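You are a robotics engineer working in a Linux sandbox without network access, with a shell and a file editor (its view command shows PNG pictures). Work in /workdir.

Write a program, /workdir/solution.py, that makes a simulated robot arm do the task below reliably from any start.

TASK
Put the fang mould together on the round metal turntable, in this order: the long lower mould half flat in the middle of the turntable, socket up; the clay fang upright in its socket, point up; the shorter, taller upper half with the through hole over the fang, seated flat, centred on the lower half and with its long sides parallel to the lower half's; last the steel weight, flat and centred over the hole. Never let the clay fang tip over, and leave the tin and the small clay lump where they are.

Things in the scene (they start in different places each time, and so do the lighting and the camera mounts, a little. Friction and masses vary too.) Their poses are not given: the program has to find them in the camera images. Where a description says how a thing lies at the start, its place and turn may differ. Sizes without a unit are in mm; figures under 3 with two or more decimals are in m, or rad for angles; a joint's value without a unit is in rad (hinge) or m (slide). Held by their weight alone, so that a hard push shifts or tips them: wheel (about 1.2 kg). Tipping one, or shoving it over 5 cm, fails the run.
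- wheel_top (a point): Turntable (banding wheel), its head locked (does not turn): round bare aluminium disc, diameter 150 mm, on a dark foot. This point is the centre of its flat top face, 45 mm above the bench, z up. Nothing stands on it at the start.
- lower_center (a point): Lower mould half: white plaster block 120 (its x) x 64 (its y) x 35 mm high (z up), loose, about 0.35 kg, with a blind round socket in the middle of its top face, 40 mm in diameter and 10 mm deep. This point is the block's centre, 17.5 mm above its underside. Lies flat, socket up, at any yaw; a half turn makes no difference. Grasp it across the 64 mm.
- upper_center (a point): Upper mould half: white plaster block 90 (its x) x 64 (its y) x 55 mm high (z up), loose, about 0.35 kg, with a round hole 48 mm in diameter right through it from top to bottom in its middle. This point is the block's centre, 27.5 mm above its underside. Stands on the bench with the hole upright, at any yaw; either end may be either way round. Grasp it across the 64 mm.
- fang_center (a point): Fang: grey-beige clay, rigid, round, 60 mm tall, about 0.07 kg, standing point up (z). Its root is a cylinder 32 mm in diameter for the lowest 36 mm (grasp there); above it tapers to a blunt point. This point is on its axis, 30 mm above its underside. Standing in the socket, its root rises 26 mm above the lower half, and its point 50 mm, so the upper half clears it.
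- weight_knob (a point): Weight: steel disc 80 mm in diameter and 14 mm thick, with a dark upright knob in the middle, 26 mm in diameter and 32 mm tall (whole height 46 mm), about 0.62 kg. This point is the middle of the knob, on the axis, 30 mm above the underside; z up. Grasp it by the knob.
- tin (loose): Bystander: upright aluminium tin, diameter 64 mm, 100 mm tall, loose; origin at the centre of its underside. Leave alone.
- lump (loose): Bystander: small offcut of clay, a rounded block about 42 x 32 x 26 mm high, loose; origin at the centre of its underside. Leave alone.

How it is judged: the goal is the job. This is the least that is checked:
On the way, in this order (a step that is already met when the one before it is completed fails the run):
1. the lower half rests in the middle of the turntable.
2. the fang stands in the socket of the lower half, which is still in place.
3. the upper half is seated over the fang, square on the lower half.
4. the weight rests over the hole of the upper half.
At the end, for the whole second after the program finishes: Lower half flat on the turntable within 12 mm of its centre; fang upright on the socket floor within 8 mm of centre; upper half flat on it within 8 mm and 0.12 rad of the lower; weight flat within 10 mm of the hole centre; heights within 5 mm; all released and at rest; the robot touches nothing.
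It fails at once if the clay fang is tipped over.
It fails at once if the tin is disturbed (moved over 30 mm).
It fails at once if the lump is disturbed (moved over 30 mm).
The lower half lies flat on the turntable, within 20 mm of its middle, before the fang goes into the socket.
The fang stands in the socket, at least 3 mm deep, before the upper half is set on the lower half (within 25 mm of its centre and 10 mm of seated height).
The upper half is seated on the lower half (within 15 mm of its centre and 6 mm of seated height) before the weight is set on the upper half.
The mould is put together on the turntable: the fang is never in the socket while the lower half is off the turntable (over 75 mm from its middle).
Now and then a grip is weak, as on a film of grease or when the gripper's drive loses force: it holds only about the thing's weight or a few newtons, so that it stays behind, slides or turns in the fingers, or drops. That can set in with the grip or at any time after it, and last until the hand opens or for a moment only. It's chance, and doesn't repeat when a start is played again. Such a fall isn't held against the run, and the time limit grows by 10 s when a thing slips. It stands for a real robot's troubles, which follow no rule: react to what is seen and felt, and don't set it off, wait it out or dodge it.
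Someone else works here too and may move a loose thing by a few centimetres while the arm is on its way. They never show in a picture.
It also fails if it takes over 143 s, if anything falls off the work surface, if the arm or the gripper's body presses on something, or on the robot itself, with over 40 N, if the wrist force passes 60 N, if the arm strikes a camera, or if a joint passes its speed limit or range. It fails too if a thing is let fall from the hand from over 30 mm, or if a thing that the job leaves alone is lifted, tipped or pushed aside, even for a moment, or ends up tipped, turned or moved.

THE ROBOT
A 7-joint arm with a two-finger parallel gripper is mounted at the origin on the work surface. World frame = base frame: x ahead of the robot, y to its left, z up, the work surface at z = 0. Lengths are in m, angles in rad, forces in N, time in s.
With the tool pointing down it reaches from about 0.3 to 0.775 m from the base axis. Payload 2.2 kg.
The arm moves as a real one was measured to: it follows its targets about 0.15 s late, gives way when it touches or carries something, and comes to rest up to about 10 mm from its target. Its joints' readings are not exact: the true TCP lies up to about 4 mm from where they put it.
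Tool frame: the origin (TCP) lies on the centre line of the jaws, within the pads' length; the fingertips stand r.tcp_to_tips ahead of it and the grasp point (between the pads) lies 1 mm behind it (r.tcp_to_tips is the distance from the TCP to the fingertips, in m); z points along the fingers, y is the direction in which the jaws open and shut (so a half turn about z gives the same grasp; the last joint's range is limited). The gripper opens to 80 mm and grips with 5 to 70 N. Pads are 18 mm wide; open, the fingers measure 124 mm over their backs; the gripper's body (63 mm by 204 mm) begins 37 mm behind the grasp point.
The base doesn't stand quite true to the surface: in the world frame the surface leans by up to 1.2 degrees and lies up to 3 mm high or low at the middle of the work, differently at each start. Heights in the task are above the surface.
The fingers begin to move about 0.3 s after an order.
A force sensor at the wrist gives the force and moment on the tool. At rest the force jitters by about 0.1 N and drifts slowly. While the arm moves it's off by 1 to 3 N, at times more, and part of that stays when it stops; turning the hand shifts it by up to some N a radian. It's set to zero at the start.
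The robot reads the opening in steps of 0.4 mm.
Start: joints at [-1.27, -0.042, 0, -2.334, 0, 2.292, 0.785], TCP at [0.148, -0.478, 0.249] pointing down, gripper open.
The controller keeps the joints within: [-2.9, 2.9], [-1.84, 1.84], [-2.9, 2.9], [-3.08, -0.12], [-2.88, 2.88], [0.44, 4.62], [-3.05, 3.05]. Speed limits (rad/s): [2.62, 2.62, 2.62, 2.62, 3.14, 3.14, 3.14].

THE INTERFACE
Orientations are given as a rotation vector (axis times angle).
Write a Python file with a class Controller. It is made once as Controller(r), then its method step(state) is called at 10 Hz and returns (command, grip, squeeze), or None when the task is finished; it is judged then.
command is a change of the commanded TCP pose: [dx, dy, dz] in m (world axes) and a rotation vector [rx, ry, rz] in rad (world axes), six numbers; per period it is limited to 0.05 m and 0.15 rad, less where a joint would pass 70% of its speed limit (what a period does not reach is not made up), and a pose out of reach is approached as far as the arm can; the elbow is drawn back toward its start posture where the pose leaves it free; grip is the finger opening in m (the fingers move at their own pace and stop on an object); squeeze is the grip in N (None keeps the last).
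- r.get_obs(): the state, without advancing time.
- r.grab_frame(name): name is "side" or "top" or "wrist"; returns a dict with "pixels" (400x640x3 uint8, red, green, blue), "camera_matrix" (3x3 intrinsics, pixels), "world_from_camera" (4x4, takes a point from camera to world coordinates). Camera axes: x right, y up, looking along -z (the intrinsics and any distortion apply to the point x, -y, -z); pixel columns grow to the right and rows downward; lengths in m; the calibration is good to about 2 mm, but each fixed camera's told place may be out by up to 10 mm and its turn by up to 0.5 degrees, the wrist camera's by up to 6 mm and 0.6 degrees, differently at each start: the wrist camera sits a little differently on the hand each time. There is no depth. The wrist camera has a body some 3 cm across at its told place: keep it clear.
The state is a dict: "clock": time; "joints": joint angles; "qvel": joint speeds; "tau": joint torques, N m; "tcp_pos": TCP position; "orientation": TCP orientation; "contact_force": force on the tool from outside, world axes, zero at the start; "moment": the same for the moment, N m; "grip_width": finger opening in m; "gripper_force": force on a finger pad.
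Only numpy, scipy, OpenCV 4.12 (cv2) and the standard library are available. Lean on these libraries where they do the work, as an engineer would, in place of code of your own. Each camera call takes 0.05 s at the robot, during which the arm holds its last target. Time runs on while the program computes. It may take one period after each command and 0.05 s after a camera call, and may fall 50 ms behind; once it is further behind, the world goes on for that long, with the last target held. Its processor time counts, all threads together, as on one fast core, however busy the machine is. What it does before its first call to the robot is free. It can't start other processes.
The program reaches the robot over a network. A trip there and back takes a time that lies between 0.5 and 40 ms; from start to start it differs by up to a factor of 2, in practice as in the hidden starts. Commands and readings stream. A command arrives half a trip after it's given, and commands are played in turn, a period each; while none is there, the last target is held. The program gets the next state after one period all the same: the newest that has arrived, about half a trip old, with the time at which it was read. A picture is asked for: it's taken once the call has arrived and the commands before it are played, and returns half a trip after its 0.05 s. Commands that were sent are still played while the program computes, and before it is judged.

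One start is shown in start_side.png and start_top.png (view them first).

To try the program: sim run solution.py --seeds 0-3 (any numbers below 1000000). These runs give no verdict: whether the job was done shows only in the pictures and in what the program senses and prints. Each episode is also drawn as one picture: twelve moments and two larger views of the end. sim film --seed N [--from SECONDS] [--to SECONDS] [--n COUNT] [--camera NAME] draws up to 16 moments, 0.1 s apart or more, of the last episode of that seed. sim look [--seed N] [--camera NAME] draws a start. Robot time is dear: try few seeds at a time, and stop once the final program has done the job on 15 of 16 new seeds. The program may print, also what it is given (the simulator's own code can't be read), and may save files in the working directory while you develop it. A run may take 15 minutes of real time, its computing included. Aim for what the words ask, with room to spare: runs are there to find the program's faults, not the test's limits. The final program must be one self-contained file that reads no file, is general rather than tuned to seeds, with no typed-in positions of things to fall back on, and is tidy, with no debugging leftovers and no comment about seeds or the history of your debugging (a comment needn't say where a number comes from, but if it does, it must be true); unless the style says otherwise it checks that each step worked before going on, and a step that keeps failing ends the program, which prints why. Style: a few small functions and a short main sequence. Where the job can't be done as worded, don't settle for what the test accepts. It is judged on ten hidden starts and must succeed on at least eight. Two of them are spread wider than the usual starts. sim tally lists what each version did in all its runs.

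View /workdir/start_side.png

View /workdir/start_top.png

```bash
cd /workdir; ls -la; sim --help; nproc; python3 -V; python3 -c "import numpy, scipy, cv2; print(numpy.__version__, scipy.__version__, cv2.__version__)"; pip list 2>/dev/null
```

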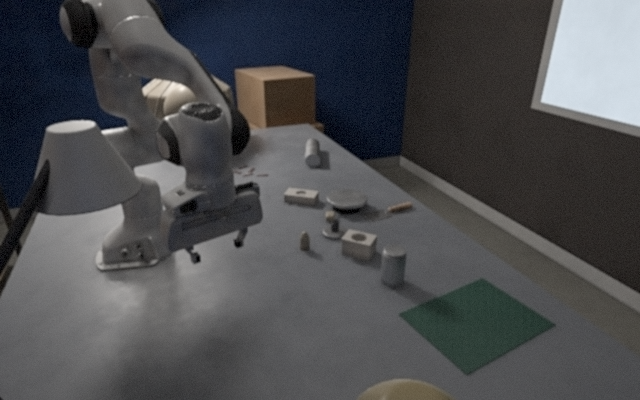

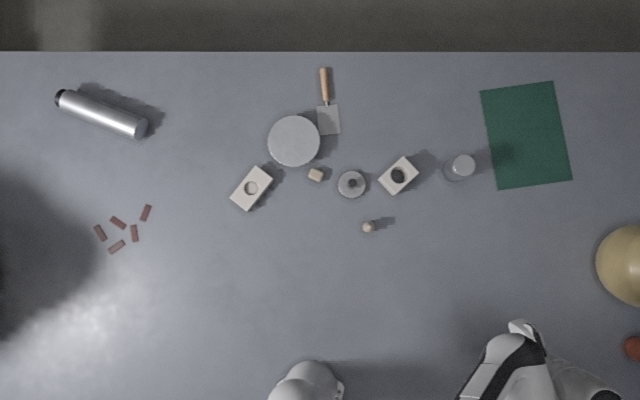

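```text
total 656
drwxr-xr-x  3 agent agent   4096 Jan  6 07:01 .
drwxr-xr-x 23 root  root    4096 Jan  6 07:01 ..
drwxr-xr-x  2 agent agent   4096 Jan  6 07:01 pics
-rw-r--r--  1 agent agent 355864 Jan  1  1970 start_side.png
-rw-r--r--  1 agent agent 299164 Jan  1  1970 start_top.png
usage: sim [-h] {run,look,film,tally} ...

positional arguments:
  {run,look,film,tally}

options:
  -h, --help            show this help message and exit
4
Python 3.13.15
2.3.5 1.16.1 4.12.0
```

```bash
cd /workdir; for c in run look film tally; do sim $c --help; done; for s in 0 1 2 3 4 5; do sim look --seed $s --camera top; done; sim look --seed 0 --camera wrist; ls pics
```

```text
usage: sim run [-h] [--seeds SEEDS] [--film] program

positional arguments:
  program

options:
  -h, --help     show this help message and exit
  --seeds SEEDS
  --film
usage: sim look [-h] [--seed SEED] [--camera CAMERA]

options:
  -h, --help       show this help message and exit
  --seed SEED
  --camera CAMERA
usage: sim film [-h] [--seed SEED] [--from START] [--to STOP] [--n N]
                [--camera CAMERA]

options:
  -h, --help       show this help message and exit
  --seed SEED
  --from START
  --to STOP
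  --n N
  --camera CAMERA
usage: sim tally [-h] [program]

positional arguments:
  program

options:
  -h, --help  show this help message and exit
picture: /workdir/pics/look_1.png
picture: /workdir/pics/look_2.png
picture: /workdir/pics/look_3.png
picture: /workdir/pics/look_4.png
picture: /workdir/pics/look_5.png
picture: /workdir/pics/look_6.png
picture: /workdir/pics/look_7.png
look_1.png
look_2.png
look_3.png
look_4.png
look_5.png
look_6.png
look_7.png
```

```bash
cd /workdir; python3 -c "
import cv2,numpy as np
I=[cv2.imread(f'pics/look_{i}.png') for i in range(1,8)]
print([i.shape for i in I])
cv2.imwrite('m.png',np.vstack([np.hstack(I[i:i+2]) for i in (0,2,4)]))"
```

View /workdir/m.png

View /workdir/pics/look_7.png

```text
[(400, 640, 3), (400, 640, 3), (400, 640, 3), (400, 640, 3), (400, 640, 3), (400, 640, 3), (400, 640, 3)]
```

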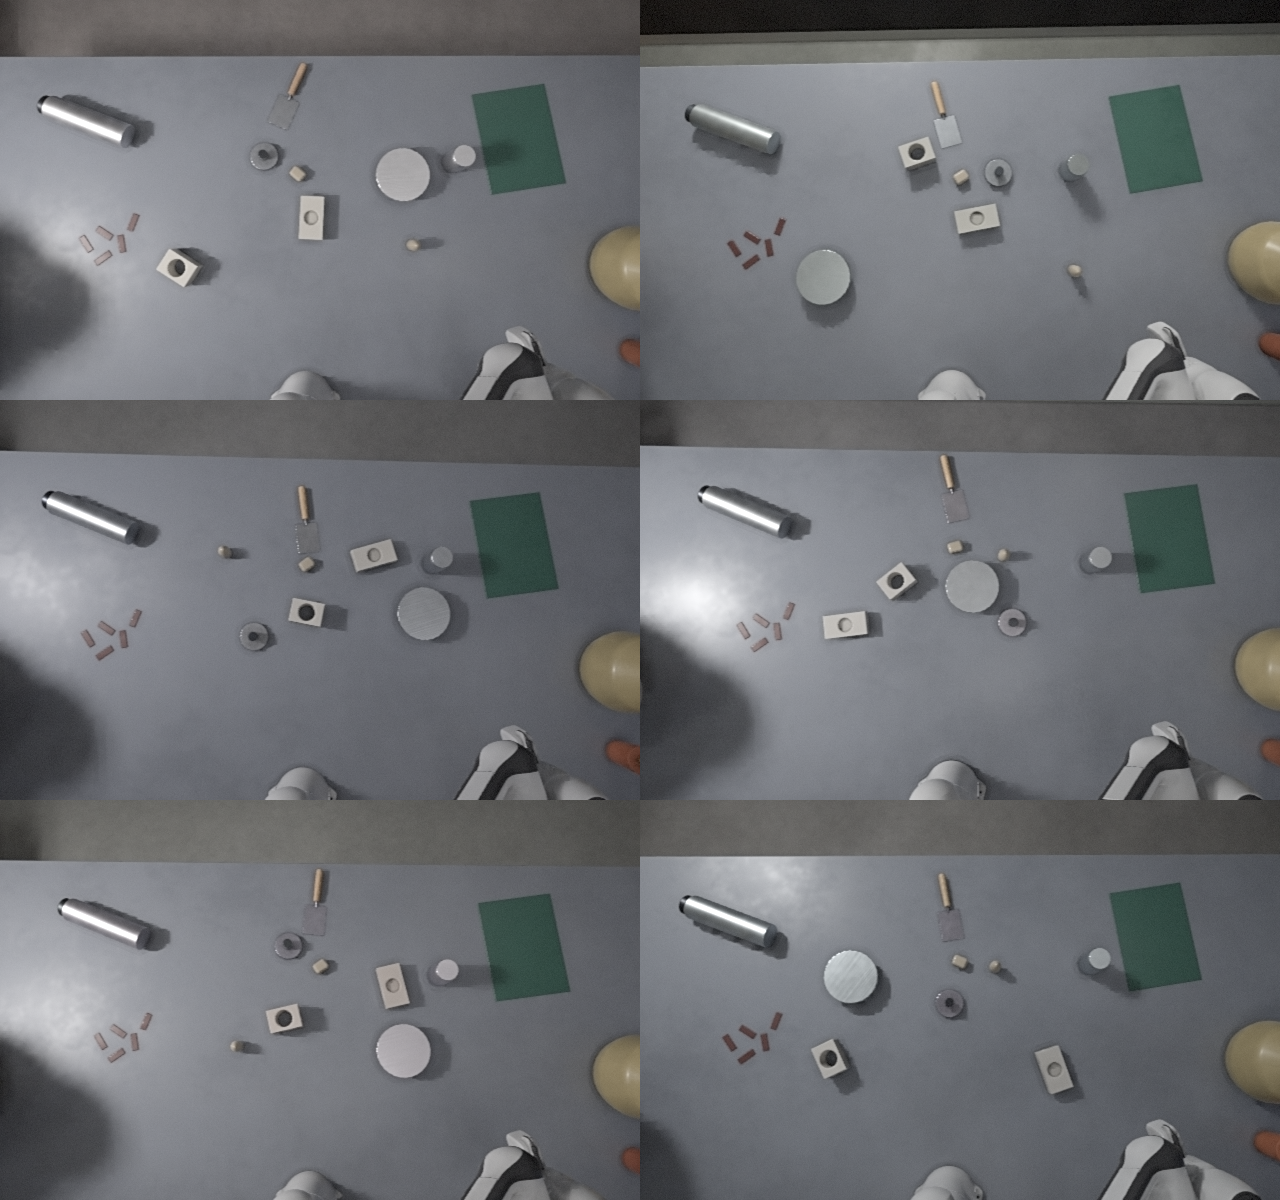

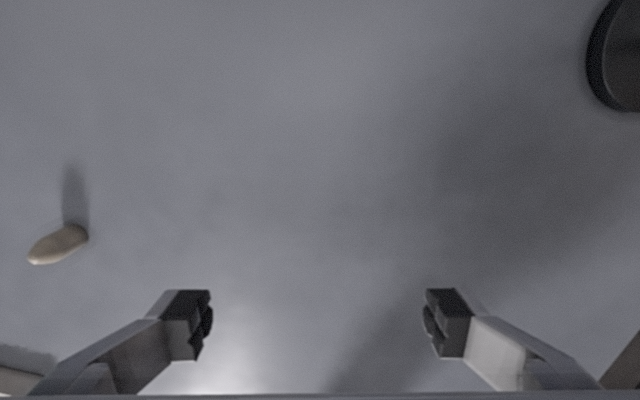

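```bash
cd /workdir; mkdir -p data; cat > probe.py <<'E'
import numpy as np, pickle, os, time
class Controller:
    def __init__(s, r): s.r=r
    def step(s, st):
        F={n:s.r.grab_frame(n) for n in ('top','side','wrist')}
        F['top2']=s.r.grab_frame('top')
        F['st']=st
        n=len([f for f in os.listdir('data') if f.startswith('p')])
        pickle.dump(F,open(f'data/p{time.time_ns()}.pk','wb'))
        if n==0:
            np.set_printoptions(precision=4,suppress=True)
            print(st, s.r.tcp_to_tips, [a for a in dir(s.r) if a[0]!='_'])
            for k in ('top','side','wrist'): print(k,{a:b for a,b in F[k].items() if a!='pixels'})
        return None
E
time sim run probe.py --seeds 0; ls data pics
```

```text
seed 0: ran (1.58 s)
  peaks (forces smoothed over 0.04 s; joint_speed as a share of its limit): {'wrist_N': 0.05, 'joint_speed': 0.0}
  printed:
    {'clock': 0.0, 'joints': array([-1.2701, -0.0426,  0.0001, -2.3373,  0.    ,  2.2922,  0.7854]), 'qvel': array([-0.0033, -0.0013, -0.0026,  0.0006,  0.0018,  0.005 ,  0.0003]), 'tau': array([ -0.0842, -26.7497,  -0.1202,  21.4733,   0.4785,   2.482 ,
             0.0402]), 'tcp_pos': array([ 0.1478, -0.4764,  0.2483]), 'orientation': array([-2.528 ,  1.8627,  0.0031]), 'contact_force': array([0., 0., 0.]), 'moment': array([-0.0016, -0.001 , -0.0024]), 'gripper_force': 0.0, 'grip_width': 0.080514} 0.008 ['Unreachable', 'get_obs', 'grab_frame', 'tcp_to_tips']
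    top {'camera_matrix': array([[417.1462,   0.    , 319.0441],
           [  0.    , 417.1462, 194.4998],
           [  0.    ,   0.    ,   1.    ]]), 'world_from_camera': array([[-0.0102,  0.9945, -0.1045,  0.4379],
           [-0.9999, -0.0111, -0.0083, -0.0484],
           [-0.0094,  0.1044,  0.9945,  1.1969],
           [ 0.    ,  0.    ,  0.    ,  1.    ]])}
    side {'camera_matrix': array([[424.9173,   0.    , 319.4609],
           [  0.    , 424.9173, 202.7664],
           [  0.    ,   0.    ,   1.    ]]), 'world_from_camera': array([[ 0.9311,  0.1528, -0.3312,  0.0747],
           [-0.3647,  0.3912, -0.8449, -1.2641],
           [ 0.0005,  0.9075,  0.42  ,  0.668 ],
           [ 0.    ,  0.    ,  0.    ,  1.    ]])}
    wrist {'camera_matrix': array([[287.3973,   0.    , 319.9432],
           [  0.    , 287.3973, 197.6567],
           [  0.    ,   0.    ,   1.    ]]), 'world_from_camera': array([[-0.9549,  0.2808,  0.0962,  0.1651],
           [-0.2968, -0.9027, -0.3116, -0.5431],
           [-0.0006, -0.3261,  0.9453,  0.3327],
           [ 0.    ,  0.    ,  0.    ,  1.    ]])}
1 run
data:
p1799218931329370946.pk

pics:
look_1.png
look_2.png
look_3.png
look_4.png
look_5.png
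look_6.png
look_7.png

real	0m1.531s
user	0m0.021s
sys	0m0.004s
```

```bash
cd /workdir; sim run probe.py --seeds 1-19 | tail -3; cat > ld.py <<'E'
import pickle,glob,numpy as np,cv2
P=[pickle.load(open(f,'rb')) for f in sorted(glob.glob('data/p*.pk'))]
E
python3 -c "
from ld import *
from scipy.spatial.transform import Rotation as R
np.set_printoptions(precision=4,suppress=True,linewidth=150)
for F in P[:8]:
    T=np.eye(4);T[:3,:3]=R.from_rotvec(F['st']['orientation']).as_matrix();T[:3,3]=F['st']['tcp_pos']
    X=np.linalg.inv(T)@F['wrist']['world_from_camera'];print(X[:3,3],R.from_matrix(X[:3,:3]).as_euler('xyz',degrees=True),F['wrist']['camera_matrix'][:2].ravel(),F['top']['world_from_camera'][:3,3], F['st']['tcp_pos'])
print(X, (P[0]['top']['pixels'].astype(float)-P[0]['top2']['pixels']).std((0,1)))
I=[F['top']['pixels'][40:340,110:530,::-1] for F in P]
cv2.imwrite('m.png',np.vstack([np.hstack(I[i:i+4]) for i in range(0,20,4)]))
I=[cv2.resize(F['top']['pixels'][110:310,190:480,::-1],None,fx=3,fy=3,interpolation=cv2.INTER_CUBIC) for F in P]
cv2.imwrite('m2.png',np.vstack([np.hstack(I[i:i+2]) for i in range(2,6,2)]))
"
```

View /workdir/m.png

View /workdir/m2.png

```text
seed 19: ran (1.61 s)
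  peaks (forces smoothed over 0.04 s; joint_speed as a share of its limit): {'wrist_N': 0.07, 'joint_speed': 0.0}
19 run
[ 0.0686  0.0033 -0.0846] [161.1093  -0.0364  89.9686] [287.3973   0.     319.9432   0.     287.3973 197.6567] [ 0.4379 -0.0484  1.1969] [ 0.1478 -0.4764  0.2483]
[ 0.0686  0.0033 -0.0846] [161.1088  -0.0363  89.9694] [287.3973   0.     319.9432   0.     287.3973 197.6567] [ 0.4351 -0.0217  1.2141] [ 0.1478 -0.4764  0.2483]
[ 0.0686  0.0033 -0.0846] [161.1082  -0.0362  89.9705] [287.3973   0.     319.9432   0.     287.3973 197.6567] [ 0.4312 -0.0324  1.2184] [ 0.1478 -0.4764  0.2483]
[ 0.0686  0.0033 -0.0846] [161.1078  -0.0368  89.9707] [287.3973   0.     319.9432   0.     287.3973 197.6567] [ 0.4257 -0.0249  1.2212] [ 0.1478 -0.4764  0.2483]
[ 0.0686  0.0033 -0.0846] [161.1086  -0.0356  89.9683] [287.3973   0.     319.9432   0.     287.3973 197.6567] [ 0.4183 -0.0315  1.2174] [ 0.1478 -0.4764  0.2483]
[ 0.0686  0.0033 -0.0846] [161.1098  -0.0361  89.9706] [287.3973   0.     319.9432   0.     287.3973 197.6567] [ 0.4275 -0.0331  1.202 ] [ 0.1478 -0.4764  0.2483]
[ 0.0686  0.0033 -0.0846] [161.1075  -0.0369  89.9692] [287.3973   0.     319.9432   0.     287.3973 197.6567] [ 0.4697 -0.0417  1.2116] [ 0.1478 -0.4764  0.2483]
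[ 0.0686  0.0033 -0.0846] [161.107   -0.0358  89.9673] [287.3973   0.     319.9432   0.     287.3973 197.6567] [ 0.4574 -0.0157  1.2119] [ 0.1478 -0.4764  0.2483]
[[ 0.0006  0.9461  0.3238  0.0686]
 [ 1.     -0.0007  0.0004  0.0033]
 [ 0.0006  0.3238 -0.9461 -0.0846]
 [ 0.      0.      0.      1.    ]] [2.3182 2.3211 2.3147]
```

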